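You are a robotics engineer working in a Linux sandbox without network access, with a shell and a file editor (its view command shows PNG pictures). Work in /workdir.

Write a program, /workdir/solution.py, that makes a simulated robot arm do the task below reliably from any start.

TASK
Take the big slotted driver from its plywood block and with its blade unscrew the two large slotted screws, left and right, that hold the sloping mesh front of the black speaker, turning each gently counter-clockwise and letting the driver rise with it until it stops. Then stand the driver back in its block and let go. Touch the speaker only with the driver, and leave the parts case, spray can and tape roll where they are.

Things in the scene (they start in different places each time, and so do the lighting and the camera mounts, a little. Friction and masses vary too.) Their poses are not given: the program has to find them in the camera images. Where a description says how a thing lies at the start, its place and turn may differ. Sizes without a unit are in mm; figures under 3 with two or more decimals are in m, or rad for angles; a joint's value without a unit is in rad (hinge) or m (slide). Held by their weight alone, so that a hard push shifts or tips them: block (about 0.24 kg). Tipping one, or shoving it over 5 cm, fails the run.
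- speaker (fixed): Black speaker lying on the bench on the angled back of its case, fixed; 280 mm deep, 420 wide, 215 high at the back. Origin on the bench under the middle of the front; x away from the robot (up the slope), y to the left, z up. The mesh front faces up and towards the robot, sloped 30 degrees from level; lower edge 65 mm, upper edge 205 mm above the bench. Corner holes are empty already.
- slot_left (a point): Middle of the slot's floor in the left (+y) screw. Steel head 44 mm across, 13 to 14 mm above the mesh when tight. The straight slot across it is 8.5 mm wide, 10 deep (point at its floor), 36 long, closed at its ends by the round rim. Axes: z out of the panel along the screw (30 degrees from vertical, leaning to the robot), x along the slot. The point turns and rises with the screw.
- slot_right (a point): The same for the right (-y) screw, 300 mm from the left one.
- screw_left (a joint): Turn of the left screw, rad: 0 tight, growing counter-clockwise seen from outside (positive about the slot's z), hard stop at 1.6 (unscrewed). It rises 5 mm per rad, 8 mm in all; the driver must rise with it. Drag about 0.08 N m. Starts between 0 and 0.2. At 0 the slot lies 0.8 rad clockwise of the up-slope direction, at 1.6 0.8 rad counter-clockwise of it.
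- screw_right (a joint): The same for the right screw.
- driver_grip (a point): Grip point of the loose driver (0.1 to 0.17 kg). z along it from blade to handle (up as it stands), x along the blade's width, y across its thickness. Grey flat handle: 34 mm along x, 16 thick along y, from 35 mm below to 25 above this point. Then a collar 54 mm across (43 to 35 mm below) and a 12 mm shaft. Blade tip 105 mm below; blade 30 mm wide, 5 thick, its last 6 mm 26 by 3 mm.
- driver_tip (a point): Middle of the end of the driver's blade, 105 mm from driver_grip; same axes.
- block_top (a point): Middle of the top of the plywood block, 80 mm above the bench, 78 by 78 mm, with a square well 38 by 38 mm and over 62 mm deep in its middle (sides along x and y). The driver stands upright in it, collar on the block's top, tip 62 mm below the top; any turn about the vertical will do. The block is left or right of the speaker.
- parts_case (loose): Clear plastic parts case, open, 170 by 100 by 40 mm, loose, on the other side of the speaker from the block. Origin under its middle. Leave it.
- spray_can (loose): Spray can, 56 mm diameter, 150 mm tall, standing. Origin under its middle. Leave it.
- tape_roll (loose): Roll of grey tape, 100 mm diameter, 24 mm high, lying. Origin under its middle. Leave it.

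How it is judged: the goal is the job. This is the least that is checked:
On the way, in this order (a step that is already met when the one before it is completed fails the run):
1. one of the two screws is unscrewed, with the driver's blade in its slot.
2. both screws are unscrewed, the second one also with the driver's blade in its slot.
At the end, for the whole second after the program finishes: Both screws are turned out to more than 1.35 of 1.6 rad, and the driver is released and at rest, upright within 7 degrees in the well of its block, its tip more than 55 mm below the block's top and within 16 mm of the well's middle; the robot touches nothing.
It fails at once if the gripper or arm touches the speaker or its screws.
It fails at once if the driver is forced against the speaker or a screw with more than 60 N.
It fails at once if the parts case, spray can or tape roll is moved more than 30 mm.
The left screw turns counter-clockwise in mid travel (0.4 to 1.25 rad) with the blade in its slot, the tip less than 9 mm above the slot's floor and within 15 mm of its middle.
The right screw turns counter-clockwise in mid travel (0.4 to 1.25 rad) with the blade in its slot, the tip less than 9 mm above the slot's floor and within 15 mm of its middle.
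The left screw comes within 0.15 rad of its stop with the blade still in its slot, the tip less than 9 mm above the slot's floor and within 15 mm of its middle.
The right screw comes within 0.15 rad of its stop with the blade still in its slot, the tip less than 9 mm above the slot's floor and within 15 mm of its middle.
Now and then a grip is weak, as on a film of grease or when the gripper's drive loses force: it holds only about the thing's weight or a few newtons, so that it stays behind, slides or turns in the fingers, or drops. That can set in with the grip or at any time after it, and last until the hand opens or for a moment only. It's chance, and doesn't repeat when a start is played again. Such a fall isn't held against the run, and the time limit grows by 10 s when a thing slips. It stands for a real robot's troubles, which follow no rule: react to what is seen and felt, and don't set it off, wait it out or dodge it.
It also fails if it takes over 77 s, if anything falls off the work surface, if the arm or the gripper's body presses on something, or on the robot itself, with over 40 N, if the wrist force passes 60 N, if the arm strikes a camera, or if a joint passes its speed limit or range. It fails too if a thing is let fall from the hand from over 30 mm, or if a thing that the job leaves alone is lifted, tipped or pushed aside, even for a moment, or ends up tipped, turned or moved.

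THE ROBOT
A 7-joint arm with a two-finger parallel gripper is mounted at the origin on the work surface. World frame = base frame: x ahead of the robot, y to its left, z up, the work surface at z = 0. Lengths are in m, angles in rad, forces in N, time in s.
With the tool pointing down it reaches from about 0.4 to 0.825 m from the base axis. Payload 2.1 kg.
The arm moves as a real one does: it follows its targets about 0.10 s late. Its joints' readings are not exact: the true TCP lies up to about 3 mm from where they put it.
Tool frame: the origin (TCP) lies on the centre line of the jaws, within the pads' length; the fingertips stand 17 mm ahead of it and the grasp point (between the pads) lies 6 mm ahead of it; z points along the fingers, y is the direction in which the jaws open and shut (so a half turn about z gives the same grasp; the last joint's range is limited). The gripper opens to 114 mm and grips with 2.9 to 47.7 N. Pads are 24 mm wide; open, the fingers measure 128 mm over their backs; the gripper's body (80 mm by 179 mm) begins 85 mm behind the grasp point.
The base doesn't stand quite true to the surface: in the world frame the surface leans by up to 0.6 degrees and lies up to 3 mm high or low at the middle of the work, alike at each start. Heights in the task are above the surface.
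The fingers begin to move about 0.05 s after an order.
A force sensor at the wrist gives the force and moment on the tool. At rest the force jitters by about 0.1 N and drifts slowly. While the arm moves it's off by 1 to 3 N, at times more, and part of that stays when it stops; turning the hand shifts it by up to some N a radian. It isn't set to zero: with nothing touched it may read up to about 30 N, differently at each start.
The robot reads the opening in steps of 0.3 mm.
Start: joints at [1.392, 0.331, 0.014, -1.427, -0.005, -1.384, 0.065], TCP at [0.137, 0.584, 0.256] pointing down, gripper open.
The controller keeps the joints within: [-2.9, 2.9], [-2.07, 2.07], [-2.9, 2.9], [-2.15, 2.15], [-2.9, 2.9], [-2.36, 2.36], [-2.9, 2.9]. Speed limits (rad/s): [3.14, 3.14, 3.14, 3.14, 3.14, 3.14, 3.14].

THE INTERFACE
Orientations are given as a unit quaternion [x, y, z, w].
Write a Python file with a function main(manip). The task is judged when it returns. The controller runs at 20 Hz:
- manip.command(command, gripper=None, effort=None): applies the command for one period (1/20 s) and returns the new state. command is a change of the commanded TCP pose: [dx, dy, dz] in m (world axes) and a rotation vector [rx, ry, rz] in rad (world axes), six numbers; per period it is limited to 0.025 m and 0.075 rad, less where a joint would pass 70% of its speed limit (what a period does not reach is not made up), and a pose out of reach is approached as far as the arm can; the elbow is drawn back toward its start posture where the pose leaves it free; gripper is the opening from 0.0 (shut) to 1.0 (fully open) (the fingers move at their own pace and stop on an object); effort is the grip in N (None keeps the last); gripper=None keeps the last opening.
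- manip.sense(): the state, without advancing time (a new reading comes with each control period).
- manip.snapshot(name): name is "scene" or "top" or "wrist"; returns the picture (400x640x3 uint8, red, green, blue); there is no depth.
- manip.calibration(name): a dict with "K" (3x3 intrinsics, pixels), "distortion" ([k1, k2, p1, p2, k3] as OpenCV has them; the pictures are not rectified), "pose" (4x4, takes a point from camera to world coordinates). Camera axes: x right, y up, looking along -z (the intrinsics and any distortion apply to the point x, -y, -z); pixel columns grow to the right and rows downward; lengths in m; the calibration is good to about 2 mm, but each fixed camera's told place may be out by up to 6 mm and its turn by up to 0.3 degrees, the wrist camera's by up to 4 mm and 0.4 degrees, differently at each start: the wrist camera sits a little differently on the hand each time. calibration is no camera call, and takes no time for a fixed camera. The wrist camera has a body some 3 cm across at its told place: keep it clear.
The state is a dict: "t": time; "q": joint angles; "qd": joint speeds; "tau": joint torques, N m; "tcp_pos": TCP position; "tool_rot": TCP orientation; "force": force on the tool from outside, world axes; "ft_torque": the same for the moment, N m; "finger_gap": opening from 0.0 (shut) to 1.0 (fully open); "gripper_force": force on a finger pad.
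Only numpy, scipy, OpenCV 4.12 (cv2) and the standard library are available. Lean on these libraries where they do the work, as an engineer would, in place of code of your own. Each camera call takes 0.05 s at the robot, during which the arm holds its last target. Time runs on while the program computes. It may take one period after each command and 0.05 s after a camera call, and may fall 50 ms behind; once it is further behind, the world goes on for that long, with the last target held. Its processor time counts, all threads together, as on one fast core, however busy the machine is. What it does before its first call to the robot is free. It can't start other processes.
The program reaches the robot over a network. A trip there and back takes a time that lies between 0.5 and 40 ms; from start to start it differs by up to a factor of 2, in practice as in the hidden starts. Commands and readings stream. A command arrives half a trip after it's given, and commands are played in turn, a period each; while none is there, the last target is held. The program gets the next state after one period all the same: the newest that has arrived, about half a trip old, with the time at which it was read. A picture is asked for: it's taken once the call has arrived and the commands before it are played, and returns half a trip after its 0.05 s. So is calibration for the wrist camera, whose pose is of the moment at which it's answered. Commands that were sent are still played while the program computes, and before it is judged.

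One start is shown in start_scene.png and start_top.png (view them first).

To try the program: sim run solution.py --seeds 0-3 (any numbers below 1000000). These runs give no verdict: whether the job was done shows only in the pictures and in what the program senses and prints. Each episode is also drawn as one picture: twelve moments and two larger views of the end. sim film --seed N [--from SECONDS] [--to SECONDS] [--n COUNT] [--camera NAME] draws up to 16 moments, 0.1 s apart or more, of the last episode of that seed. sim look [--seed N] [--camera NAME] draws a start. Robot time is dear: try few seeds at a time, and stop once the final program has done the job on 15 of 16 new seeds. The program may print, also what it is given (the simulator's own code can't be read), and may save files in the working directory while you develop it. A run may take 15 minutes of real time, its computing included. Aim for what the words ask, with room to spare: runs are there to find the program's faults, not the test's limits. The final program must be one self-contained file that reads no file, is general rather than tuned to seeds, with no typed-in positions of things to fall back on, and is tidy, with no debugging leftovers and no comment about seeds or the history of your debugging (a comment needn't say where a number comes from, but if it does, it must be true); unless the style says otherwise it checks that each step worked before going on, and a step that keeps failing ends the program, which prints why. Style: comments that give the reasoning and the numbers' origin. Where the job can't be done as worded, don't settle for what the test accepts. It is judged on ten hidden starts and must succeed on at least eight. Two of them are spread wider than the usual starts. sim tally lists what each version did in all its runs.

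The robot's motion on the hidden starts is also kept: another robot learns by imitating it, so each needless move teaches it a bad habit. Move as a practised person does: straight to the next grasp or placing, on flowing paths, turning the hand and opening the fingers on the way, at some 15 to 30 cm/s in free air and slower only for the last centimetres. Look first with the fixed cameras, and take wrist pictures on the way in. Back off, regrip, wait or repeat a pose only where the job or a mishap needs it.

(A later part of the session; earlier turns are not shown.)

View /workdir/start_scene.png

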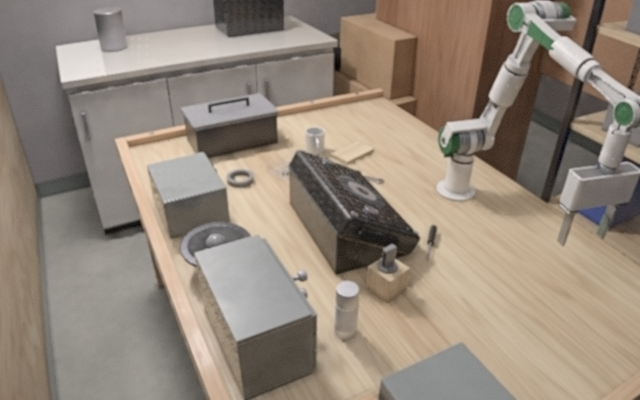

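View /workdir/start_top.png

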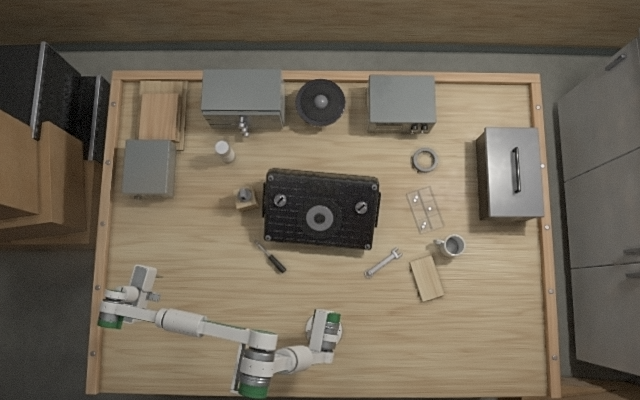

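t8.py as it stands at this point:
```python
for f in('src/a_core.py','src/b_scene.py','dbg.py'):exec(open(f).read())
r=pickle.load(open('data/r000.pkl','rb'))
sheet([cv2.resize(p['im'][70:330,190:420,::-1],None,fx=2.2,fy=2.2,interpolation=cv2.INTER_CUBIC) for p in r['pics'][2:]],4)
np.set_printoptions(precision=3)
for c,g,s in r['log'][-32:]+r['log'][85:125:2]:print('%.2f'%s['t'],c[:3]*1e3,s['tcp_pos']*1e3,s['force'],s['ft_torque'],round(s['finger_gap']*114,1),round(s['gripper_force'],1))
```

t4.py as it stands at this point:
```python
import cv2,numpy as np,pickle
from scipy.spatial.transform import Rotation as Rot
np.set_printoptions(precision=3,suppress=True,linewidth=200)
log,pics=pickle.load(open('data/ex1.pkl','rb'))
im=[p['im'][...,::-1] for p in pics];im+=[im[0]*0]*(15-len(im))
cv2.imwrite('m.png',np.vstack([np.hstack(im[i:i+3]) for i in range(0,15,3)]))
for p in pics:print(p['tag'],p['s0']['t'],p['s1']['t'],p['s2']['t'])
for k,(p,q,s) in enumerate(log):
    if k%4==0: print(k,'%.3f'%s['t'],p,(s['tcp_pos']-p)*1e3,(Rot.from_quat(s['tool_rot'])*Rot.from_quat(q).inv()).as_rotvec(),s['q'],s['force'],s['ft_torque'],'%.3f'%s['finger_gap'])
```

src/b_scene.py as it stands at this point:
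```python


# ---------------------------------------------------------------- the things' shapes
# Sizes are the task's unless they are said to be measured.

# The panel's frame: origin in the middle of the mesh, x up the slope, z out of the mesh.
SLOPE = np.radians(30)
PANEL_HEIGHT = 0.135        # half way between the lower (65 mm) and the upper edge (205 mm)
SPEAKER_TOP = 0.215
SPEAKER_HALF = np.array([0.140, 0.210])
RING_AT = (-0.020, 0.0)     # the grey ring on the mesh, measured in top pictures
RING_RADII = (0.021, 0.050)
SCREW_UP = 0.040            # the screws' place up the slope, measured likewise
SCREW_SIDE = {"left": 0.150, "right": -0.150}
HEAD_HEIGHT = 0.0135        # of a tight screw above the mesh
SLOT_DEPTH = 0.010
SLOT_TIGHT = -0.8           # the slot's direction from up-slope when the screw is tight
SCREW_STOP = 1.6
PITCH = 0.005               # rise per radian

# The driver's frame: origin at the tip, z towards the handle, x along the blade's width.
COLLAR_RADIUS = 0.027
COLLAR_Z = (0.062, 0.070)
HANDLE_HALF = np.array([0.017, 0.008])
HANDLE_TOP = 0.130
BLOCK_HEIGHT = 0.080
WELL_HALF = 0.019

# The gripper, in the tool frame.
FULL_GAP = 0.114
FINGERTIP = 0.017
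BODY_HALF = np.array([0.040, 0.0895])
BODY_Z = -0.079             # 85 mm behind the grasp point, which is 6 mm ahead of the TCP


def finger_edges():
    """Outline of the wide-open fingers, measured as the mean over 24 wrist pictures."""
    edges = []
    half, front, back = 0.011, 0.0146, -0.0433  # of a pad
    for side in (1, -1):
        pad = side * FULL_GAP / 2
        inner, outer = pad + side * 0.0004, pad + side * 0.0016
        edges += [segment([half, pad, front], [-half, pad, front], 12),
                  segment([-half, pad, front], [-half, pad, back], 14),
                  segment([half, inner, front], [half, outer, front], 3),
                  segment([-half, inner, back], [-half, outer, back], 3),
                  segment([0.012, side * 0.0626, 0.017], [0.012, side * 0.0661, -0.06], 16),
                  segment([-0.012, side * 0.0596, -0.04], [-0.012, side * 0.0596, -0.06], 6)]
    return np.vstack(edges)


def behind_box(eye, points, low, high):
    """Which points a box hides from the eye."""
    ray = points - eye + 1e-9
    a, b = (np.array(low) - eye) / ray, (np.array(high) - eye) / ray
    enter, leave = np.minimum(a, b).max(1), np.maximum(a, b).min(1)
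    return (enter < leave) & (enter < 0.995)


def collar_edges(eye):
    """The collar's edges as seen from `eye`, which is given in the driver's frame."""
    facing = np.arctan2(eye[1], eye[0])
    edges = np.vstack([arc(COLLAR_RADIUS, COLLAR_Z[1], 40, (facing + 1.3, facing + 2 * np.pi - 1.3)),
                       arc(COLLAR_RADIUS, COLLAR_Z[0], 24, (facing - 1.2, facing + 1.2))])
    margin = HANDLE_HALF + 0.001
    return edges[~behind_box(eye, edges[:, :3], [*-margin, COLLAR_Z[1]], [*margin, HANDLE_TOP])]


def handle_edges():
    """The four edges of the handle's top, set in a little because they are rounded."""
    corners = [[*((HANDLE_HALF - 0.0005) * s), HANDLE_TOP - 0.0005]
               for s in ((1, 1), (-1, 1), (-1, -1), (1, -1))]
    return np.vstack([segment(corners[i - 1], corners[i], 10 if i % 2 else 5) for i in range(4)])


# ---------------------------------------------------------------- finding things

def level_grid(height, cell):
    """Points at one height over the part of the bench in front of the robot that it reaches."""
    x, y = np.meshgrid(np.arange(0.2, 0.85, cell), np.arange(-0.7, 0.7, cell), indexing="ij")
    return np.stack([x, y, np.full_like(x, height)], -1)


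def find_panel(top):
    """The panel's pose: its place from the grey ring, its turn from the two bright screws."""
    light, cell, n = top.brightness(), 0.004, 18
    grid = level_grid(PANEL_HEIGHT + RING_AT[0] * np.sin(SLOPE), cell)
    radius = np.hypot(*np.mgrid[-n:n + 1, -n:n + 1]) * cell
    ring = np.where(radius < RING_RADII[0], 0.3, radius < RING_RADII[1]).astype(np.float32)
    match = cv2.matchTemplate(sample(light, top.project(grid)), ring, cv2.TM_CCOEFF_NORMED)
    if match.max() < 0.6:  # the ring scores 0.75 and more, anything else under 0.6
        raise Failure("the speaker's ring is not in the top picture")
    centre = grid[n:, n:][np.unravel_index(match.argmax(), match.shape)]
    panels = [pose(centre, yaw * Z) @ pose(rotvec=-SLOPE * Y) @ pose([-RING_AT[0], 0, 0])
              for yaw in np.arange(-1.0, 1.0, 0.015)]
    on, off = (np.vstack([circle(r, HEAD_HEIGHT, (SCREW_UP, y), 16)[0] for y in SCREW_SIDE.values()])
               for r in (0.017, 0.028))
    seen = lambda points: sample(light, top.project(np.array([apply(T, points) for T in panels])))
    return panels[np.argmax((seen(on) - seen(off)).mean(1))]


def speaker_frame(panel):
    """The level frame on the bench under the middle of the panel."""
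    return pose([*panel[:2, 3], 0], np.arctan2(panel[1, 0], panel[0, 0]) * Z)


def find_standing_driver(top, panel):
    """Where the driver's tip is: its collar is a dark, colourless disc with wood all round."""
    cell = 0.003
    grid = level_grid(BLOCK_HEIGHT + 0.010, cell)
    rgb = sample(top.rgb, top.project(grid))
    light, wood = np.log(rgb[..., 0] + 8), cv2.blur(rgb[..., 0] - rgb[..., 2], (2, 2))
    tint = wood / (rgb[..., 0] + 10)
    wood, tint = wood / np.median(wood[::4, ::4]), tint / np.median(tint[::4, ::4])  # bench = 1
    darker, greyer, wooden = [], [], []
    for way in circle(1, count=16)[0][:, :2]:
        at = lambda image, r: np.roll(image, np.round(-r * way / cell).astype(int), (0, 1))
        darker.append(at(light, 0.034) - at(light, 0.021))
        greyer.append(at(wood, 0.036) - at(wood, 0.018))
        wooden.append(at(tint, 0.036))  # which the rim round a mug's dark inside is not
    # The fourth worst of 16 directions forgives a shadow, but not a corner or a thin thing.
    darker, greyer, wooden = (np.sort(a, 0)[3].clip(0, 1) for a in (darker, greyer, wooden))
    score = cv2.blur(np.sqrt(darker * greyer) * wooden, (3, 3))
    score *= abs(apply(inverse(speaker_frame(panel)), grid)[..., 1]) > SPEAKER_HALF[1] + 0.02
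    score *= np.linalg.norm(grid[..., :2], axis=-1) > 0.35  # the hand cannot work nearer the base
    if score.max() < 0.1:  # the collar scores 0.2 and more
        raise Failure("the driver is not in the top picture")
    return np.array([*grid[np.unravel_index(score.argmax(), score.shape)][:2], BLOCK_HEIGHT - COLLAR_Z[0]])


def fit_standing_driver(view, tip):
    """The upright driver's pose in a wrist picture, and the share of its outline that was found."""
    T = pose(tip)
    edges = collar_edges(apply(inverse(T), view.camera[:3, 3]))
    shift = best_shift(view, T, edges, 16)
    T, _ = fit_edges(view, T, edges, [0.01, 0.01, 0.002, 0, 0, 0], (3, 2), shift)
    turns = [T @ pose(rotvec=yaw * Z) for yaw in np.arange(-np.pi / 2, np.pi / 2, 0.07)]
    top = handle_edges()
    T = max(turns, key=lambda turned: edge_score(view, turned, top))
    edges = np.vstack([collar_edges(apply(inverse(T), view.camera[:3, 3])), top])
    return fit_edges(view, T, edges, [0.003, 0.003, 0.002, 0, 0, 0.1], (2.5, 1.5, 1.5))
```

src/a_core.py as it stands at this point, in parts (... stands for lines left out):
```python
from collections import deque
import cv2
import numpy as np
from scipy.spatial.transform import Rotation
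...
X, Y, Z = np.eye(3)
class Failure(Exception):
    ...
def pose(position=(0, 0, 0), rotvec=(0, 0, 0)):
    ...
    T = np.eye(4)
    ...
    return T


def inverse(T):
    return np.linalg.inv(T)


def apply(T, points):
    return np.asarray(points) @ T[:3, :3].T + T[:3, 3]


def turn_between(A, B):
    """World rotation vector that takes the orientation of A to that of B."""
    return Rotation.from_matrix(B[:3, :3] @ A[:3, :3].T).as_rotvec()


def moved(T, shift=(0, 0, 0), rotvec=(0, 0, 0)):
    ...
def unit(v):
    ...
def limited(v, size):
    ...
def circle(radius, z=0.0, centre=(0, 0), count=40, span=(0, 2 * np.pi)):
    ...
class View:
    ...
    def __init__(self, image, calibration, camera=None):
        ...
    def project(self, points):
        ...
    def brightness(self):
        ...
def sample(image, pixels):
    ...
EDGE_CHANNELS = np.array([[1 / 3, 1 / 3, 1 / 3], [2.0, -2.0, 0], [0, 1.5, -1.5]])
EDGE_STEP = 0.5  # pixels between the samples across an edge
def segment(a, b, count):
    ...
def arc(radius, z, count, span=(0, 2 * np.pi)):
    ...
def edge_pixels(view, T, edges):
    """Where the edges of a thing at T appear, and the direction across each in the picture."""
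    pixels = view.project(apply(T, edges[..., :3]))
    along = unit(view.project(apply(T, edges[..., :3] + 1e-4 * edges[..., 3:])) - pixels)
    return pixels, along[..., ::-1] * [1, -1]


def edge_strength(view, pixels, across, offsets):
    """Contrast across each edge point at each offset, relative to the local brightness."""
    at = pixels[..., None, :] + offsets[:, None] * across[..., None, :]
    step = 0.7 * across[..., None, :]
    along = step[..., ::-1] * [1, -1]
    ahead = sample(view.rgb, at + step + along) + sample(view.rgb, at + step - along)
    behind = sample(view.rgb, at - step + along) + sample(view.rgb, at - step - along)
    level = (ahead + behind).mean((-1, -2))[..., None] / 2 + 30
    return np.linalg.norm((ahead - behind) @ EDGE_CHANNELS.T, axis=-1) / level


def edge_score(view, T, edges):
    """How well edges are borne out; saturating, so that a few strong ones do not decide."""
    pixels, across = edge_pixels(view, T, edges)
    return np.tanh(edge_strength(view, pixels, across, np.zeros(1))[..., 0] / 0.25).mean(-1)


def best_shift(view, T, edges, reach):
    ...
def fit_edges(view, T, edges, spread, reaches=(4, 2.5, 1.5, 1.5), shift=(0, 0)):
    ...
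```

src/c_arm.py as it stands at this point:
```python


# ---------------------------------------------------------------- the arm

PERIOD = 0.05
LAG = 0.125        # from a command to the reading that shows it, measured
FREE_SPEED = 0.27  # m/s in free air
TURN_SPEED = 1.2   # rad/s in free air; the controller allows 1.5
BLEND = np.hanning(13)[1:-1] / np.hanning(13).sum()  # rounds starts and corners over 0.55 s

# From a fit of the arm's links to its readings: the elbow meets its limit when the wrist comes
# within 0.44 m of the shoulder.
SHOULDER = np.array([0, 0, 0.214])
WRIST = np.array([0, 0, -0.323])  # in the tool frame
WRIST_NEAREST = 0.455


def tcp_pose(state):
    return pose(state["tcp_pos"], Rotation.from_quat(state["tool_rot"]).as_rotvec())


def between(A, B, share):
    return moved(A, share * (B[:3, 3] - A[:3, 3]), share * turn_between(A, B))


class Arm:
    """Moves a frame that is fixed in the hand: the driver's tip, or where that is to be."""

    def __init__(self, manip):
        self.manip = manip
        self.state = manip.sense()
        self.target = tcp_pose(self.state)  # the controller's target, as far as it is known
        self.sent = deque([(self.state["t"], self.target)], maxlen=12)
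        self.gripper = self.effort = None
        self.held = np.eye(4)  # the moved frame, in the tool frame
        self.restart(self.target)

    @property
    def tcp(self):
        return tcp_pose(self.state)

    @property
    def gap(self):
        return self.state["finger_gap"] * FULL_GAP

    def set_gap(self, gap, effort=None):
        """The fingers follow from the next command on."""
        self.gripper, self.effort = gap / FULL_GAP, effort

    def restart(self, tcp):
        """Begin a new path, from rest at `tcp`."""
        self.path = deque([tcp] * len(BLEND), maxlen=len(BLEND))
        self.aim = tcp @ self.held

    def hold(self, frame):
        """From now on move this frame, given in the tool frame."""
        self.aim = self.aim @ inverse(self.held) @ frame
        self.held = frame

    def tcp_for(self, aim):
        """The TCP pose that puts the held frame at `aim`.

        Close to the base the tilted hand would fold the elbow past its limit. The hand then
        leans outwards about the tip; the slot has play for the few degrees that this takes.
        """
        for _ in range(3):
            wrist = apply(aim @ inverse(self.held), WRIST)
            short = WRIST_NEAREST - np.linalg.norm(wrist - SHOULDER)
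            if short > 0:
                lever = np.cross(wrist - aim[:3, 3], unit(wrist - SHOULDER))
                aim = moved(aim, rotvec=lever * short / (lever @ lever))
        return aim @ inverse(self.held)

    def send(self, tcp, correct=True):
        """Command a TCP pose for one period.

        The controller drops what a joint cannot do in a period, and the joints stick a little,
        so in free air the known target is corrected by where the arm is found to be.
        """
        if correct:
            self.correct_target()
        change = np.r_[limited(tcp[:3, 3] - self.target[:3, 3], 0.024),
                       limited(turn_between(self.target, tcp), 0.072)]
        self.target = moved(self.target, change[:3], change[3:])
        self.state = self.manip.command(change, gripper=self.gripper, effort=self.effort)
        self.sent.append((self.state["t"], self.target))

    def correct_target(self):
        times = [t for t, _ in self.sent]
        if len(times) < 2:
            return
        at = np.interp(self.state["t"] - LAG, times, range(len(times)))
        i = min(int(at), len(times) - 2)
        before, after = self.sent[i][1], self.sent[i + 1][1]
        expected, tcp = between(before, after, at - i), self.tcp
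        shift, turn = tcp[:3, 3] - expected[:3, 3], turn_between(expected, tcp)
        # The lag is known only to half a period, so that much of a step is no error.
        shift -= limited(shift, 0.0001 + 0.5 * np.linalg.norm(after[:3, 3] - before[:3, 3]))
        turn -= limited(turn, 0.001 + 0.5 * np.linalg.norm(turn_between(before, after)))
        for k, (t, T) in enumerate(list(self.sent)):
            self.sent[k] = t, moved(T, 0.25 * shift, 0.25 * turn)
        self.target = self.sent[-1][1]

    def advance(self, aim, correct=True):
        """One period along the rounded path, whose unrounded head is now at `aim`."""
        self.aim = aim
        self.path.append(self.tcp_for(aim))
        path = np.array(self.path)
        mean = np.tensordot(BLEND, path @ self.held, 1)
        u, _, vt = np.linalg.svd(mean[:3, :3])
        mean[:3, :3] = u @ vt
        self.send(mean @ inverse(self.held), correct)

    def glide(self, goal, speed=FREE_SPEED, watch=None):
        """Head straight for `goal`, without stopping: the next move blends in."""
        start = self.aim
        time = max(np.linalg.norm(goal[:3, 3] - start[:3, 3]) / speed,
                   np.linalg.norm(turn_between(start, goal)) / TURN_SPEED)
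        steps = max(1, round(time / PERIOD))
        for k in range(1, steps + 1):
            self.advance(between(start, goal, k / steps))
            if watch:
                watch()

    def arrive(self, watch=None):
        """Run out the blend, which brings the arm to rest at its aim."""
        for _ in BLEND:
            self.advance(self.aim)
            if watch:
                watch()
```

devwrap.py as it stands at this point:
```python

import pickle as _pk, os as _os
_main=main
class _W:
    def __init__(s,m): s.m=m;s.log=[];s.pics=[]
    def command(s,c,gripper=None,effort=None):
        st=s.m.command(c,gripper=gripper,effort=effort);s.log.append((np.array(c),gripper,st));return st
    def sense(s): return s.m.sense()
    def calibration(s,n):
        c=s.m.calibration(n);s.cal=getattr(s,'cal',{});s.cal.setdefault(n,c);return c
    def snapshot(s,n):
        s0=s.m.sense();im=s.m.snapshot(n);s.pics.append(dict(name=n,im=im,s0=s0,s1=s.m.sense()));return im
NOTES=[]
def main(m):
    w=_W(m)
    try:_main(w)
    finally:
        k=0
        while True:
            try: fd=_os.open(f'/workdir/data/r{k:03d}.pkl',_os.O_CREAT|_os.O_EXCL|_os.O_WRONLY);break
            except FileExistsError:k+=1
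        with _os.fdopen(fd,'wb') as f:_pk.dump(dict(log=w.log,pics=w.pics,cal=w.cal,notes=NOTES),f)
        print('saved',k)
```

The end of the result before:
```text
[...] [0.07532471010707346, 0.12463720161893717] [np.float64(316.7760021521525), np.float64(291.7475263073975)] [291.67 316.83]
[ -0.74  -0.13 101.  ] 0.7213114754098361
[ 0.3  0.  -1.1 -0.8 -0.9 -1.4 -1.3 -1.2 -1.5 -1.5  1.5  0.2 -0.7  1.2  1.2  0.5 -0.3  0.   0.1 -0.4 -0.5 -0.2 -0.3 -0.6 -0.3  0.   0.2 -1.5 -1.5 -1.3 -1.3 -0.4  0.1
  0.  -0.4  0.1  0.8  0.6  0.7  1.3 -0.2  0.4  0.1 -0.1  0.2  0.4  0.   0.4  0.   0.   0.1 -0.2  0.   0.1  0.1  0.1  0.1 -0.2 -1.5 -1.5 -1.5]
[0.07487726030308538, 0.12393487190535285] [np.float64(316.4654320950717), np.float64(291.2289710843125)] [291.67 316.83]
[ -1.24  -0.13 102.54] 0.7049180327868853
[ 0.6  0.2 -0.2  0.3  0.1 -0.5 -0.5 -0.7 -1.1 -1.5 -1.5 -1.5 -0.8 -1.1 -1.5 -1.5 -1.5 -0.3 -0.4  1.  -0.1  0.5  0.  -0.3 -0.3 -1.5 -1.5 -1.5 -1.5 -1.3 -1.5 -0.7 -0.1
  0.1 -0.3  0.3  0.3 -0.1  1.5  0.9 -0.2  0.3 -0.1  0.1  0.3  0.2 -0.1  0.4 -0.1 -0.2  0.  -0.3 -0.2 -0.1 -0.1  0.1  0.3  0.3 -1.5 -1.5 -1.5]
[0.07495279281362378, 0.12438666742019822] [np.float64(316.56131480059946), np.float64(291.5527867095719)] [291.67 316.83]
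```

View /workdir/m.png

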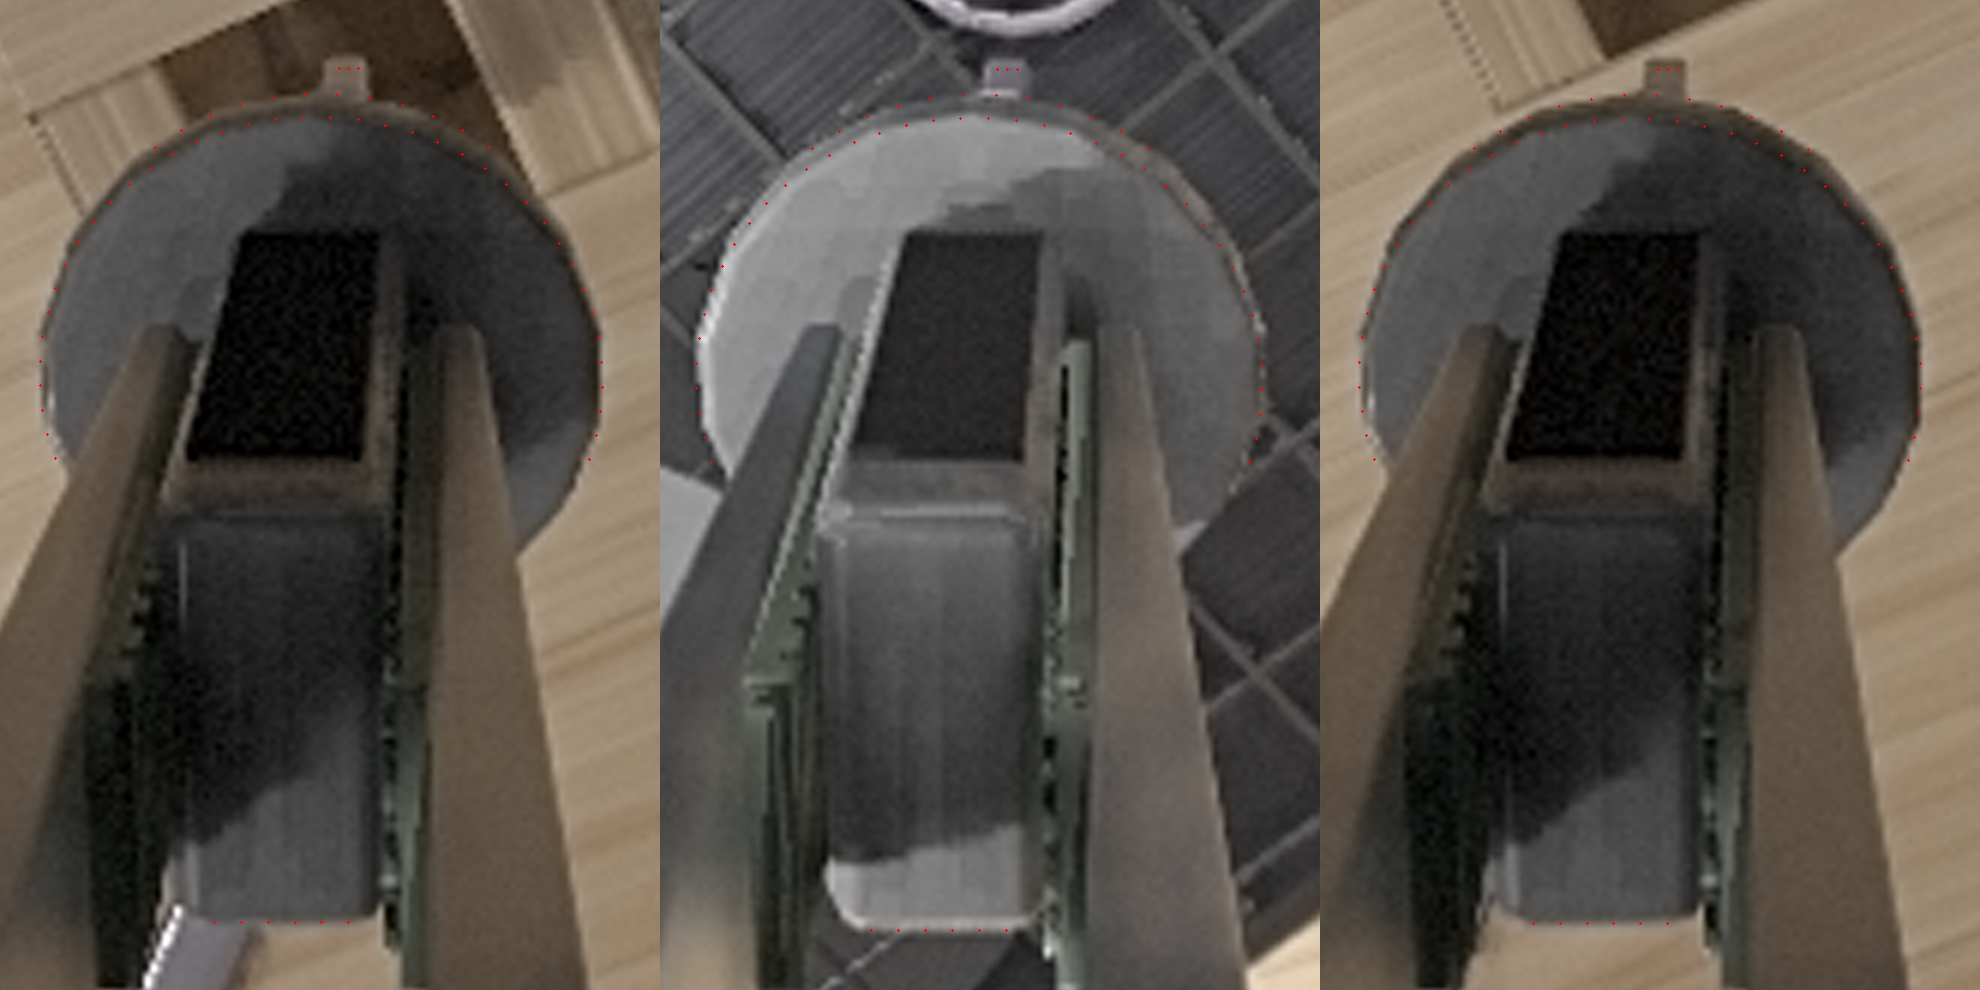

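```bash
cd /workdir; cat > t11.py <<'E'
for f in('src/a_core.py','dbg.py'):exec(open(f).read())
log,pics=pickle.load(open('data/ex1.pkl','rb'));np.set_printoptions(precision=3)
for k in list(range(0,220,20))+list(range(220,270,4))+list(range(336,382,4)):
    s=log[k][2];R=tcp(s)[:3,:3];print(k,s['force']@R,s['ft_torque']@R)
r=pickle.load(open('data/r000.pkl','rb'))
for c,g,s in r['log'][::14]:
    R=tcp(s)[:3,:3];print('%.1f'%s['t'],s['force']@R,s['ft_torque']@R,R[2])
E
python3 t11.py
```

```text
0 [ 8.622  2.596 13.227] [-0.206  0.252  0.087]
20 [10.564  1.727 11.929] [-0.18   0.286  0.09 ]
40 [ 9.308  4.157 11.967] [-0.444  0.231  0.099]
60 [10.603  0.538 14.498] [-0.228  0.278  0.096]
80 [10.815 -0.295 13.258] [-0.138  0.329  0.101]
100 [11.947  0.963 12.174] [-0.128  0.358  0.104]
120 [11.528  0.344 12.561] [-0.132  0.341  0.102]
140 [10.665 -0.653 13.809] [-0.139  0.348  0.099]
160 [10.031  1.627 13.454] [-0.178  0.306  0.093]
180 [ 5.212  2.217 13.972] [-0.32   0.04   0.064]
200 [ 5.691  2.412 13.222] [-0.387 -0.025  0.049]
220 [ 5.699  2.312 13.11 ] [-0.393 -0.037  0.045]
224 [ 4.893  2.283 12.783] [-0.389 -0.047  0.053]
228 [ 4.923  1.557 13.192] [-0.345 -0.064  0.046]
232 [ 4.214  1.568 12.24 ] [-0.295 -0.098  0.049]
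236 [ 5.139  1.735 12.491] [-0.23  -0.133  0.039]
240 [ 4.662 -0.377 12.47 ] [-0.144 -0.142  0.039]
244 [ 4.447 -0.705 13.624] [-0.051 -0.149  0.036]
248 [ 4.487 -1.401 13.036] [ 0.019 -0.127  0.037]
252 [ 4.869 -1.878 12.131] [ 0.103 -0.086  0.04 ]
256 [ 5.118 -2.786 11.317] [ 0.159 -0.073  0.04 ]
260 [ 5.37  -3.126 12.549] [ 0.164 -0.05   0.038]
264 [ 4.909 -2.882 12.974] [ 0.177 -0.056  0.039]
268 [ 5.069 -2.906 13.   ] [ 0.178 -0.05   0.038]
336 [ 5.88   2.554 12.968] [-0.387 -0.038  0.052]
340 [ 5.647  2.394 12.052] [-0.373 -0.038  0.048]
344 [ 5.282  1.922 12.475] [-0.349 -0.077  0.039]
348 [ 4.659  0.858 13.944] [-0.293 -0.108  0.047]
352 [ 4.11   1.978 12.391] [-0.215 -0.131  0.041]
356 [ 3.077  0.791 13.754] [-0.124 -0.15   0.035]
360 [ 4.042 -0.683 12.698] [-0.043 -0.113  0.05 ]
364 [ 4.373 -2.079 12.3  ] [ 0.052 -0.105  0.044]
368 [ 4.722 -2.187 12.802] [ 0.12  -0.083  0.036]
372 [ 5.17  -1.977 13.219] [ 0.165 -0.041  0.043]
376 [ 5.398 -2.727 13.16 ] [ 0.177 -0.023  0.054]
380 [ 5.586 -2.709 13.199] [ 0.166 -0.022  0.052]
0.4 [-8.682  3.937  1.573] [-0.296 -0.503 -0.387] [ 0.003 -0.001 -1.   ]
1.1 [-8.547  2.988  1.063] [-0.399 -0.437 -0.39 ] [ 0.004  0.    -1.   ]
1.8 [-7.104  7.92   1.016] [-0.529 -0.286 -0.36 ] [ 0.004 -0.002 -1.   ]
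2.5 [-3.802 11.266  1.311] [-0.668 -0.114 -0.324] [ 0.001 -0.001 -1.   ]
3.2 [ 0.243 13.892 -0.155] [-0.747  0.059 -0.251] [-0.004 -0.003 -1.   ]
3.9 [ 4.637 10.32   4.328] [-0.742  0.264 -0.131] [-0.004 -0.001 -1.   ]
4.6 [ 6.403 10.447  1.324] [-0.735  0.395 -0.055] [-0.001  0.002 -1.   ]
5.4 [8.339 9.061 2.459] [-0.664  0.584  0.06 ] [ 0.004  0.001 -1.   ]
6.1 [11.71   8.805  1.403] [-0.587  0.749  0.19 ] [-0.001  0.001 -1.   ]
6.9 [11.018  8.153  2.06 ] [-0.588  0.733  0.176] [-0.002  0.    -1.   ]
7.7 [10.835  8.339  3.674] [-0.604  0.748  0.169] [ 0.  0. -1.]
8.5 [11.1    7.247  4.031] [-0.575  0.708  0.18 ] [-0.001  0.    -1.   ]
9.2 [10.826  9.304  2.325] [-0.631  0.731  0.167] [ 0.01  -0.003 -1.   ]
9.9 [ 6.603 10.597  2.518] [-0.832  0.414  0.066] [ 0.22  -0.187 -0.957]
10.7 [ 7.464 12.093  1.91 ] [-1.107  0.23   0.002] [ 0.384 -0.32  -0.866]
11.5 [ 6.992 11.529  1.567] [-0.992  0.142 -0.018] [ 0.383 -0.324 -0.865]
12.3 [ 7.052 11.351  1.152] [-0.979  0.197 -0.02 ] [ 0.381 -0.323 -0.866]
13.0 [ 6.136 11.491  1.333] [-0.91   0.301  0.031] [ 0.295 -0.246 -0.923]
13.7 [12.856 10.213  2.906] [-0.672  0.679  0.153] [ 0.047 -0.04  -0.998]
14.5 [10.653  8.341  2.783] [-0.578  0.731  0.175] [-0.007  0.004 -1.   ]
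15.3 [10.7    8.333  3.404] [-0.591  0.705  0.165] [-0.001  0.001 -1.   ]
16.1 [10.649  8.481  3.099] [-0.591  0.709  0.159] [ 0.001 -0.    -1.   ]
16.8 [10.166  8.81   2.323] [-0.589  0.694  0.157] [-0.002 -0.    -1.   ]
17.5 [11.349  8.549  2.515] [-0.586  0.74   0.181] [-0.001 -0.    -1.   ]
18.2 [10.656  8.981  3.242] [-0.608  0.723  0.166] [-0. -0. -1.]
18.9 [10.674  8.149  1.67 ] [-0.581  0.698  0.171] [-0.001  0.    -1.   ]
19.6 [  8.62    7.288 -11.157] [-0.506  0.288  0.24 ] [-0.001  0.001 -1.   ]
```

```bash
cd /workdir; python3 - <<'E'
s=open('src/b_scene.py').read()
a=s.index("def collar_edges");b=s.index("def handle_edges")
s=s[:a]+'''def collar_edges(eye):
    """The collar's edges as seen from `eye`, which is given in the driver's frame."""
    facing = np.arctan2(eye[1], eye[0])
    edges = np.vstack([arc(COLLAR_RADIUS, COLLAR_Z[1], 48),
                       arc(COLLAR_RADIUS, COLLAR_Z[0], 8, (facing - 0.7, facing + 0.7))])
    margin = HANDLE_HALF + 0.001
    return edges[~behind_box(eye, edges[:, :3], [*-margin, COLLAR_Z[1]], [*margin, HANDLE_TOP])]


def held_driver_edges():
    """What the wrist camera sees of the driver between the fingers.

    That is the near half of the collar, the black strip on the handle's narrow side (12 by
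    50 mm, measured in wrist pictures) and a corner of the blade just beyond the collar.
    """
    strip = [[0.0175, y, z] for y, z in ((-0.006, 0.075), (0.006, 0.075), (0.006, 0.1245), (-0.006, 0.1245))]
    return np.vstack([arc(COLLAR_RADIUS, COLLAR_Z[1], 32, (-1.7, 1.7)),
                      arc(COLLAR_RADIUS, COLLAR_Z[0], 10, (-0.8, 0.8)),
                      *(segment(strip[i - 1], strip[i], 12 if i % 2 else 8) for i in range(4)),
                      segment([0.015, -0.002, 0.003], [0.015, 0.002, 0.003], 3)])


'''+s[b:]
s=s.replace("COLLAR_RADIUS = 0.027","COLLAR_RADIUS = 0.0266      # the mean over its facets")
s+='''

def fit_held_driver(view, expected):
    """The driver's pose in the tool frame, which `view` is given in, and the share of it found.

    Between flat pads it can only slide along its x and z and turn about its y.
    """
    edges = held_driver_edges()
    tries = np.array([expected @ pose([x, 0, z]) for x in np.arange(-4, 4.1, 0.5) * 1e-3
                      for z in np.arange(-6, 6.1, 1.5) * 1e-3])
    start = tries[np.argmax(edge_score(view, tries, edges))]
    return fit_edges(view, start, edges, [0.002, 0.0005, 0.003, 0.002, 0.002, 0], (2, 1.5, 1.5))


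def search_held_driver(view, expected):
    """Like fit_held_driver, for a driver that may have slid and turned a long way."""
    edges, handle = held_driver_edges(), pose([0, 0, 0.110])
    tries = np.array([expected @ handle @ pose([x, 0, z], turn * Y) @ inverse(handle)
                      for x in np.arange(-0.008, 0.0081, 0.001)
                      for z in np.arange(-0.036, 0.021, 0.004)
                      for turn in np.arange(-0.7, 0.71, 0.05)])
    best = np.argsort(-edge_score(view, tries, edges[::2]))[:8]
    fits = [fit_edges(view, T, edges, [0.005, 0.0005, 0.005, 0.002, 0.05, 0], (3, 2, 1.5, 1.5))
            for T in tries[best]]
    return max(fits, key=lambda fit: fit[1])


def screw_pattern(cell, half):
    """The head from above, slot along the rows' index: a bright rim and two bright cheeks.

    Measured in wrist pictures: rim from 17.7 to 21.3 mm, cheeks 25 long and out to 15.7 mm.
    """
    x, y = abs(np.mgrid[-half:half + 1, -half:half + 1]) * cell * 1e3
    inside = lambda depth: np.clip(0.5 + depth / 1.2, 0, 1)  # edges about a pixel wide
    rim = inside(1.8 - abs(np.hypot(x, y) - 19.5))
    cheeks = inside(12.5 - x) * inside(y - 4.25) * inside(15.7 - y)
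    return np.maximum(rim, cheeks).astype(np.float32)


def fit_screw(view, head):
    """The pose of a screw's top near `head` (x along the slot), and how well it matched.

    `head` has its x up the slope. Its distance from the camera is trusted about as much as
    the one that the head's size in the picture gives.
    """
    def flat(T, cell, half):
        x, y = np.mgrid[-half:half + 1, -half:half + 1] * cell
        return sample(grey, view.project(apply(T, np.stack([x, y, 0 * x], -1))))

    grey = view.rgb.mean(2)
    pattern, best = screw_pattern(0.001, 22), (-1, None)
    for angle in np.arange(SLOT_TIGHT - 0.1, SLOT_TIGHT + SCREW_STOP + 0.15, 0.1):
        turned = head @ pose(rotvec=angle * Z)
        match = cv2.matchTemplate(np.sqrt(flat(turned, 0.001, 47)), pattern, cv2.TM_CCOEFF_NORMED)
        if match.max() > best[0]:
            at = np.array(np.unravel_index(match.argmax(), match.shape)) - 25
            best = match.max(), turned @ pose([*at * 0.001, 0])
    cell, half = 0.0005, 46
    pattern, patch = screw_pattern(cell, half), flat(best[1], cell, half)
    patch = np.minimum(patch, np.percentile(patch[pattern > 0.9], 60))  # glints would pull the fit
    try:
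        match, warp = cv2.findTransformECC(
            pattern, patch, np.eye(2, 3, dtype=np.float32), cv2.MOTION_AFFINE,
            (cv2.TERM_CRITERIA_COUNT | cv2.TERM_CRITERIA_EPS, 15, 1e-4), None, 3)
    except cv2.error:
        return best[1], 0.0
    y, x = (warp @ [half, half, 1] - half) * cell
    found = best[1] @ pose([x, y, 0], np.arctan2(warp[0, 1], warp[1, 1]) * Z)
    ray = found[:3, 3] - view.camera[:3, 3]
    NOTES.append(('scale', np.linalg.norm(ray) * (1 / warp[0, 0] - 1), np.linalg.norm(ray) * (1 / warp[1, 1] - 1)))
    return found, match


def fit_well(view, top):
    """The middle of the well's mouth near `top`, and the share of its outline that was found."""
    corners = [[*(WELL_HALF * np.array(s)), 0] for s in ((1, 1), (-1, 1), (-1, -1), (1, -1))]
    edges = np.vstack([segment(corners[i - 1], corners[i], 10) for i in range(4)])
    steps = np.arange(-0.012, 0.0121, 0.001)
    shifts = np.array([pose(top + [x, y, 0]) for x in steps for y in steps])
    # The well is darker than the block's top, which tells it from the joints in the plywood.
    light = view.brightness()
    rim, best = edges[::2, :3], (-np.inf, None)
    for yaw in np.arange(0, np.pi / 2, 0.08):
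        tries = shifts @ pose(rotvec=yaw * Z)
        inner, outer = (sample(light, view.project(apply(tries, rim * k))) for k in (0.92, 1.08))
        score = np.tanh((outer - inner) / 0.2).mean(1)
        if score.max() > best[0]:
            best = score.max(), tries[score.argmax()]
    T, share = fit_edges(view, best[1], edges, [0.003, 0.003, 0.001, 0, 0, 0.1], (2.5, 1.5, 1.5))
    return T[:3, 3], share


def speaker_height(panel, points, margin):
    """The highest that the speaker is within `margin` of each point, zero if it is further off."""
    local = apply(inverse(speaker_frame(panel)), points)
    over = np.all(abs(local[..., :2]) < SPEAKER_HALF + margin, -1)
    slope = PANEL_HEIGHT + 0.010 + (local[..., 0] + margin) * np.tan(SLOPE)  # with its frame
    return np.where(over, np.minimum(slope, SPEAKER_TOP), 0)
'''
open('src/b_scene.py','w').write(s)
s=open('src/a_core.py').read()
s=s.replace('''def apply(T, points):
    return np.asarray(points) @ T[:3, :3].T + T[:3, 3]''','''def apply(T, points):
    """Points moved by a pose, or by each of a stack of poses."""
    shift = T[:3, 3] if T.ndim == 2 else T[:, None, :3, 3]
    return np.asarray(points) @ T[..., :3, :3].swapaxes(-1, -2) + shift''')
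a=s.index("def edge_strength");b=s.index("def edge_score")
open('src/a_core.py','w').write(s)
s=open('src/c_arm.py').read()
a=s.index("        # The lag is known");b=s.index("        for k, (t, T) in")
s=s[:a]+'''        # The lag is known only to half a period, so that much along the path is no error.
        step = np.r_[after[:3, 3] - before[:3, 3], 0.1 * turn_between(before, after)]
        error = np.r_[shift, 0.1 * turn]
        error -= step * np.clip(error @ step / (step @ step + 1e-12), -0.5, 0.5)
        error -= limited(error, 0.0001)
        shift, turn = error[:3], error[3:] / 0.1
'''+s[b:]
a=s.index("    def glide")
s=s[:a]+'''    def glide(self, goal, speed=FREE_SPEED, turn_speed=TURN_SPEED, until=None, correct=True):
        """Head straight for `goal`, without stopping: the next move blends in.

        Returns True if the condition `until` cut the move short.
        """
        start = self.aim
        time = max(np.linalg.norm(goal[:3, 3] - start[:3, 3]) / speed,
                   np.linalg.norm(turn_between(start, goal)) / turn_speed)
        steps = max(1, round(time / PERIOD))
        for k in range(1, steps + 1):
            self.advance(between(start, goal, k / steps), correct)
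            if until and until():
                return True
        return False

    def arrive(self, until=None, correct=True):
        """Run out the blend, which brings the arm to rest at its aim."""
        for _ in BLEND:
            self.advance(self.aim, correct)
            if until and until():
                return True
        return False

    def stop(self):
        """Stop at once where the arm is, which also takes the pressure off a contact."""
        here = self.tcp
        self.restart(here)
        self.send(here, correct=False)
'''
s=s.replace("        self.sent.append((self.state[\"t\"], self.target))\n","        self.sent.append((self.state[\"t\"], self.target))\n        self.felt.append(np.r_[self.state[\"force\"], self.state[\"ft_torque\"]])\n")
s=s.replace("        self.gripper = self.effort = None\n","        self.felt = deque(maxlen=12)  # the latest forces and moments\n        self.gripper = self.effort = None\n")
open('src/c_arm.py','w').write(s)
E
cat > src/d_job.py <<'E'


# ---------------------------------------------------------------- the job

GRIP_FORCE = 45.0
OPEN_GAP = 0.042    # 13 mm to spare on each side of the handle, and narrow beside the speaker
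DEEP_GRASP = 0.103  # TCP to tip: 44 mm of handle in the pads, fingertips 16 mm off the collar
HIGH_GRASP = 0.123  # still 24 mm of handle in the pads
LOOK_ASIDE = 0.022  # the tip stays this far short of a target, so that the collar does not hide it
ATTEMPTS = 4


class Slip(Exception):
    """The driver has moved in the fingers or left them."""


def in_hand(reach):
    """The driver's pose in the tool frame when it is gripped straight, its tip `reach` ahead."""
    return pose([0, 0, reach], np.pi * X)


class Job:
    def __init__(self, manip):
        self.manip = manip
        self.arm = Arm(manip)
        top = View(manip.snapshot("top"), manip.calibration("top"))
        self.panel = find_panel(top)
        self.stand = pose(find_standing_driver(top, self.panel))  # the driver's place in the block
        self.calibrate_wrist_camera()

    # ------------------------------------------------------------ looking

    def calibrate_wrist_camera(self):
        """Find how the camera really sits on the hand from where it sees the open fingers."""
        self.lens = self.manip.calibration("wrist")
        told = inverse(tcp_pose(self.manip.sense())) @ self.lens["pose"]
        view, edges, hand = View(self.manip.snapshot("wrist"), self.lens, told), finger_edges(), np.eye(4)
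        hand, share = fit_edges(view, hand, edges, [0.003] * 3 + [0.002] * 3, (6, 4, 2.5, 1.5, 1.5),
                                best_shift(view, hand, edges, 12))
        self.mount = inverse(hand) @ told if share > 0.4 else told
        log('mount', hand[:3, 3] * 1e3, share)

    def look(self):
        """A wrist picture, as a view in the world frame and as one in the tool frame."""
        before = self.manip.sense()
        image = self.manip.snapshot("wrist")
        after = self.manip.sense()
        # The picture is taken one period before the state that comes with it.
        share = 1 - PERIOD / max(after["t"] - before["t"], PERIOD)
        tcp = between(tcp_pose(before), tcp_pose(after), share)
        NOTES.append(('look', after["t"], tcp, self.mount, self.arm.held, self.arm.aim))
        return View(image, self.lens, tcp @ self.mount), View(image, self.lens, self.mount)

    def dropped(self):
        return self.arm.gap < HANDLE_HALF[1]

    def check_grip(self, hand_view):
        """Raise Slip unless the driver sits in the fingers as it did."""
        if self.dropped():
            raise Slip("the fingers are empty")
        seen, share = fit_held_driver(hand_view, self.arm.held)
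        change = seen[:3, 3] - self.arm.held[:3, 3]
        log('grip', change * 1e3, share, self.arm.state['gripper_force'])
        if share < 0.45 or abs(change[0]) > 0.0015 or abs(change[2]) > 0.003:
            raise Slip("the driver has moved in the fingers")

    # ------------------------------------------------------------ moving

    def carry(self, goal):
        """Take the driver to `goal`, watching that it stays in the fingers."""
        if self.arm.glide(goal, until=self.dropped):
            raise Slip("the fingers are empty")

    def above_block(self, other):
        """The lowest point over the block from which the tip's straight way to `other` is free."""
        for height in np.arange(0.18, 0.30, 0.01):  # 0.18 clears the spray can by 30 mm
            over = moved(self.stand, (height - self.stand[2, 3]) * Z)
            way = np.linspace(over[:3, 3], other[:3, 3], 20)
            if np.all(way[:, 2] > speaker_height(self.panel, way, 0.035) + 0.025):
                break
        return over

    def touch(self, start, end, speed, limit):
        """Go slowly from `start`, where the arm is heading, to `end`; True if it met something."""
        arm, way = self.arm, unit(start[:3, 3] - end[:3, 3])
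        self.zero = None

        def pushed_back():
            # The sensor's offset changes with every move, so it is taken on this one, just
            # before `start`.
            if self.zero is None:
                if (apply(arm.tcp, arm.held[:3, 3]) - start[:3, 3]) @ way < 0:
                    self.zero = np.median(list(arm.felt)[-4:], 0)
                return False
            return (arm.felt[-1] - self.zero)[:3] @ way > limit

        for k in range(400):
            left = np.linalg.norm(end[:3, 3] - arm.aim[:3, 3])
            arm.advance(between(arm.aim, end, min(1, speed * PERIOD / (left + 1e-9))), self.zero is None)
            if pushed_back():
                arm.stop()
                return True
            if left < 1e-6:
                break
        if arm.arrive(pushed_back, correct=False):
            arm.stop()
            return True
        return False

    # ------------------------------------------------------------ the steps

    def grasp_reach(self, driver):
        """Grip deep, unless the gripper's body would then come down on the speaker."""
        x, y = np.meshgrid(*(np.linspace(-h, h, 5) for h in BODY_HALF))
        under = apply(driver, np.stack([x, y, 0 * x], -1))
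        lowest = speaker_height(self.panel, under, 0.015).max() + 0.010
        return np.clip(lowest - driver[2, 3] + BODY_Z, DEEP_GRASP, HIGH_GRASP)

    def approach_block(self):
        """From the start to above the driver, over the speaker and round the base."""
        arm = self.arm
        arm.hold(in_hand(DEEP_GRASP))
        arm.set_gap(OPEN_GAP)
        goal = moved(self.stand, 0.17 * Z)  # fingertips 60 mm above the speaker's top
        a, b = arm.aim[:2, 3], goal[:2, 3]
        share = np.clip(a @ (a - b) / ((a - b) @ (a - b)), 0, 1)
        nearest = a + share * (b - a)
        if np.linalg.norm(nearest) < 0.38:  # inside the hand's reach when it points down
            via = between(arm.aim, goal, share)
            via[:3, 3] = *(0.40 * unit(nearest)), goal[2, 3]
            arm.glide(via)
        arm.glide(goal)

    def pick_up(self):
        """Look at the driver on the way down to it, grip it and draw it out of the block."""
        arm = self.arm
        arm.glide(moved(self.stand, 0.115 * Z), 0.09)
        driver, share = fit_standing_driver(self.look()[0], self.stand[:3, 3])
        log('standing', driver[:3, 3] * 1e3, (driver - self.stand)[:3, 3] * 1e3, np.arctan2(driver[1, 0], driver[0, 0]), share)
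        if share < 0.35:
            raise Failure("the wrist camera does not see the driver standing in its block")
        self.stand = driver
        arm.hold(in_hand(self.grasp_reach(driver)))
        arm.glide(moved(driver, 0.055 * Z), 0.15)
        arm.glide(moved(driver, 0.015 * Z), 0.12)
        arm.glide(driver, 0.08)
        for k in range(len(BLEND) + 25):
            if k == len(BLEND) - 3:  # the fingers start to shut as the hand comes to rest
                arm.set_gap(0, GRIP_FORCE)
            gap = arm.gap
            arm.advance(driver, correct=k < len(BLEND))
            if k > len(BLEND) and gap < 0.020 and abs(arm.gap - gap) < 0.0002:
                break
        if abs(arm.gap - 2 * HANDLE_HALF[1]) > 0.003:
            raise Slip("the fingers did not shut on the handle's flats")
        held, share = fit_held_driver(self.look()[1], arm.held)
        log('held', held[:3, 3] * 1e3, share, arm.gap, arm.state['gripper_force'])
        arm.hold(held)
        self.stand = pose(apply(arm.tcp, held[:3, 3])) @ pose(rotvec=turn_between(np.eye(4), driver))
        arm.glide(moved(self.stand, 0.06 * Z), 0.13)
        self.check_grip(self.look()[1])

    def head(self, side):
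        """The top of a tight screw, x up the slope."""
        return self.panel @ pose([SCREW_UP, SCREW_SIDE[side], HEAD_HEIGHT])

    def before_screw(self, side, height):
        """Where the driver waits while the camera looks at a screw."""
        return self.head(side) @ pose(rotvec=(SLOT_TIGHT + 0.1) * Z) @ pose([-LOOK_ASIDE, 0, height])

    def unscrew(self, side):
        """Coming from above the screw: find its slot, enter it, turn it to the stop, leave."""
        arm = self.arm
        for _ in range(ATTEMPTS):
            arm.glide(self.before_screw(side, 0.045), 0.08)
            world, hand = self.look()
            self.check_grip(hand)
            head = self.head(side)
            slot, match = fit_screw(world, head)
            turned = (turn_between(head, slot) @ head[:3, 2]) - SLOT_TIGHT
            log('screw', side, apply(inverse(head), slot[:3, 3]) * 1e3, turned, match, NOTES[-1])
            if match < 0.6:
                raise Failure(f"the wrist camera does not see the {side} screw")
            if turned > SCREW_STOP - 0.08:
                return
            slot = self.raised(slot, world, PITCH * turned)
            done = self.enter(slot) and self.turn(slot, SCREW_STOP - turned)
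            self.withdraw(slot)
            if done:
                return
            self.carry(self.before_screw(side, 0.09))
        raise Failure(f"the {side} screw did not reach its stop in {ATTEMPTS} attempts")

    @staticmethod
    def raised(T, view, height):
        """T moved along the camera's ray to it, until it is `height` further up its own z."""
        ray = view.camera[:3, 3] - T[:3, 3]
        return moved(T, ray * height / (ray @ T[:3, 2]))

    def enter(self, slot):
        """Lower the blade to the slot's floor; False if it lands on the head or finds no floor."""
        arm = self.arm
        arm.glide(slot @ pose([0, 0, 0.022]), 0.08)
        arm.glide(slot @ pose([0, 0, 0.008]), 0.04)
        met = self.touch(slot @ pose([0, 0, 0.005]), slot @ pose([0, 0, -SLOT_DEPTH - 0.006]), 0.016, 3.0)
        tip = apply(inverse(slot), apply(arm.tcp, arm.held[:3, 3]))
        log('enter', met, tip * 1e3, arm.felt[-1] - self.zero)
        self.depth = tip[2]
        return met and tip[2] < -SLOT_DEPTH / 2

    def turn(self, slot, left):
        """Turn the screw by `left`, rising with it, and on until its stop is felt."""
        arm, axis = self.arm, slot[:3, 2]
        play = 0.12  # the blade turns this far in the slot before it bears: 3.5 mm over 30 mm

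        def at(angle):
            rise = PITCH * np.clip(angle - play, 0, left)
            return slot @ pose([0, 0, self.depth + 0.001 + rise], angle * Z)

        def torque():
            """The latest rise of the moment about the axis over its drift with the turn."""
            moments = -np.array(arm.felt)[:, 3:] @ axis
            return moments[-1] - np.polyval(np.polyfit(range(8), moments[:8], 1), len(moments) - 1)

        angle, stopped = 0.0, False
        while angle < left + play + 0.45 and not stopped:
            angle += PERIOD * (0.75 if angle < left + play - 0.12 else 0.25)
            arm.advance(at(angle), correct=False)
            reached = turn_between(slot, arm.tcp @ arm.held) @ axis
            NOTES.append(('turn', arm.state['t'], angle, reached, torque(), arm.felt[-1] @ np.kron(np.eye(2), slot[:3, :3])))
            stopped = reached > left - 0.2 and torque() > 0.12
        log('turn', stopped, reached - left, torque())
        arm.stop()
        self.turned_to = at(min(reached, left + play) - play / 2)
        return stopped and abs(reached - left - play) < 0.2

    def withdraw(self, slot):
        arm, axis = self.arm, slot[:3, 2]
        arm.glide(moved(arm.aim, 0.002 * axis, -0.05 * axis), 0.03, 0.5, correct=False)
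        arm.glide(moved(arm.aim, 0.02 * axis), 0.06, correct=False)
        arm.glide(moved(arm.aim, 0.02 * axis), 0.15)

    def put_back(self):
        """Coming from above the block: find the well, stand the driver in it, let go, rise."""
        arm = self.arm
        aside = self.stand @ pose([-LOOK_ASIDE, 0, 0])
        arm.glide(moved(aside, (COLLAR_Z[0] + 0.05) * Z), 0.09)
        world, hand = self.look()
        self.check_grip(hand)
        mouth, share = fit_well(world, self.stand[:3, 3] + COLLAR_Z[0] * Z)
        log('well', (mouth - self.stand[:3, 3]) * 1e3, share)
        if share > 0.5:
            self.stand[:2, 3] = mouth[:2]
        arm.glide(moved(self.stand, (COLLAR_Z[0] + 0.022) * Z), 0.1)
        arm.glide(moved(self.stand, 0.012 * Z), 0.08)
        met = self.touch(moved(self.stand, 0.006 * Z), moved(self.stand, -0.006 * Z), 0.02, 3.0)
        log('put', met, (apply(arm.tcp, arm.held[:3, 3]) - self.stand[:3, 3]) * 1e3)
        arm.set_gap(OPEN_GAP)
        for _ in range(20):
            arm.advance(arm.aim, correct=False)
            if arm.gap > 0.022:
                break
        arm.glide(moved(self.stand, 0.08 * Z), 0.15)
        arm.arrive()
        driver, share = fit_standing_driver(self.look()[0], self.stand[:3, 3])
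        log('final', (driver - self.stand)[:3, 3] * 1e3, share)

    def run(self):
        self.approach_block()
        self.pick_up()
        sides = sorted(SCREW_SIDE, key=lambda s: np.linalg.norm((self.head(s) - self.stand)[:2, 3]))
        self.carry(self.above_block(self.before_screw(sides[0], 0.09)))
        for side in sides:
            self.carry(self.before_screw(side, 0.09))
            self.unscrew(side)
        over = self.above_block(self.arm.aim)
        self.carry(over @ pose([-LOOK_ASIDE, 0, 0]))
        self.put_back()


def main(manip):
    try:
        Job(manip).run()
    except (Failure, Slip) as failure:
        print("Stopped:", failure)
E
cat >> devwrap.py <<'E'
def log(*a):
    with np.printoptions(precision=2,suppress=True):
        print('%.1f'%_T[0],*[round(float(x),3) if isinstance(x,(float,np.floating)) else tuple(round(float(y),4) if not isinstance(y,str) else y for y in x) if isinstance(x,tuple) else x for x in a])
_T=[0]
E
sed -i 's/s.log.append((np.array(c),gripper,st));return st/s.log.append((np.array(c),gripper,st));_T[0]=st["t"];return st/' devwrap.py
cat > mk.sh <<'E'
cat src/a_core.py src/b_scene.py src/c_arm.py src/d_job.py devwrap.py > dev.py
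E
sh mk.sh; cat > t12.py <<'E'
exec(open('dev.py').read());exec(open('dbg.py').read())
r=pickle.load(open('data/r000.pkl','rb'));cal=r['cal']['wrist']
M=inverse(tcp(r['pics'][4]['s1']))@r['notes'][2]
for k in range(4,13):
    t=time.time();T,q=fit_held_driver(View(r['pics'][k]['im'],cal,M),in_hand(.105));print(T[:3,3]*1e3,q,time.time()-t)
t=time.time();T,q=search_held_driver(View(r['pics'][k]['im'],cal,M),in_hand(.105));print(T[:3]*1e3,q,time.time()-t)
panel=find_panel(View(r['pics'][0]['im'],r['cal']['top']));H=panel@pose([.04,-.15,.0135])
for k in(7,8):
    t=time.time();S,m=fit_screw(View(r['pics'][k]['im'],cal,r['notes'][k-2]),H);print(apply(inverse(H),S[:3,3])*1e3,turn_between(H,S)@H[:3,2],m,NOTES[-1],time.time()-t)
for k in(10,11,12):
    t=time.time();S,m=fit_well(View(r['pics'][k]['im'],cal,r['notes'][k-2]),np.array([.4476,-.3307,.079]));print(S*1e3,m,time.time()-t)
E
python3 t12.py
```

```text
[ -0.5   -0.11 101.14] 0.8588235294117647 0.023158788681030273
[ -0.46  -0.11 101.14] 0.7647058823529411 0.02095508575439453
[ -0.59  -0.05 101.39] 0.8 0.02062392234802246
[ -0.56  -0.09 100.89] 0.8823529411764706 0.02003788948059082
[ -0.54  -0.07 100.81] 0.8941176470588236 0.019252777099609375
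[ -0.52  -0.07 100.77] 0.8588235294117647 0.0200653076171875
[ -1.08  -0.1  102.43] 0.7529411764705882 0.02042841911315918
[ -1.07  -0.11 102.42] 0.7176470588235294 0.018851280212402344
[ -0.74  -0.04 101.78] 0.7529411764705882 0.01868414878845215
Traceback (most recent call last):
  File "/workdir/t12.py", line 6, in <module>
    t=time.time();T,q=search_held_driver(View(r['pics'][k]['im'],cal,M),in_hand(.105));print(T[:3]*1e3,q,time.time()-t)
                      ~~~~~~~~~~~~~~~~~~^^^^^^^^^^^^^^^^^^^^^^^^^^^^^^^^^^^^^^^^^^^^^^
  File "<string>", line 361, in search_held_driver
  File "<string>", line 136, in edge_score
  File "<string>", line 127, in edge_strength
  File "<string>", line 92, in sample
cv2.error: OpenCV(4.12.0) /io/opencv/modules/imgproc/src/imgwarp.cpp:1713: error: (-215:Assertion failed) dst.cols < SHRT_MAX && dst.rows < SHRT_MAX && src.cols < SHRT_MAX && src.rows < SHRT_MAX in function 'remap'
```

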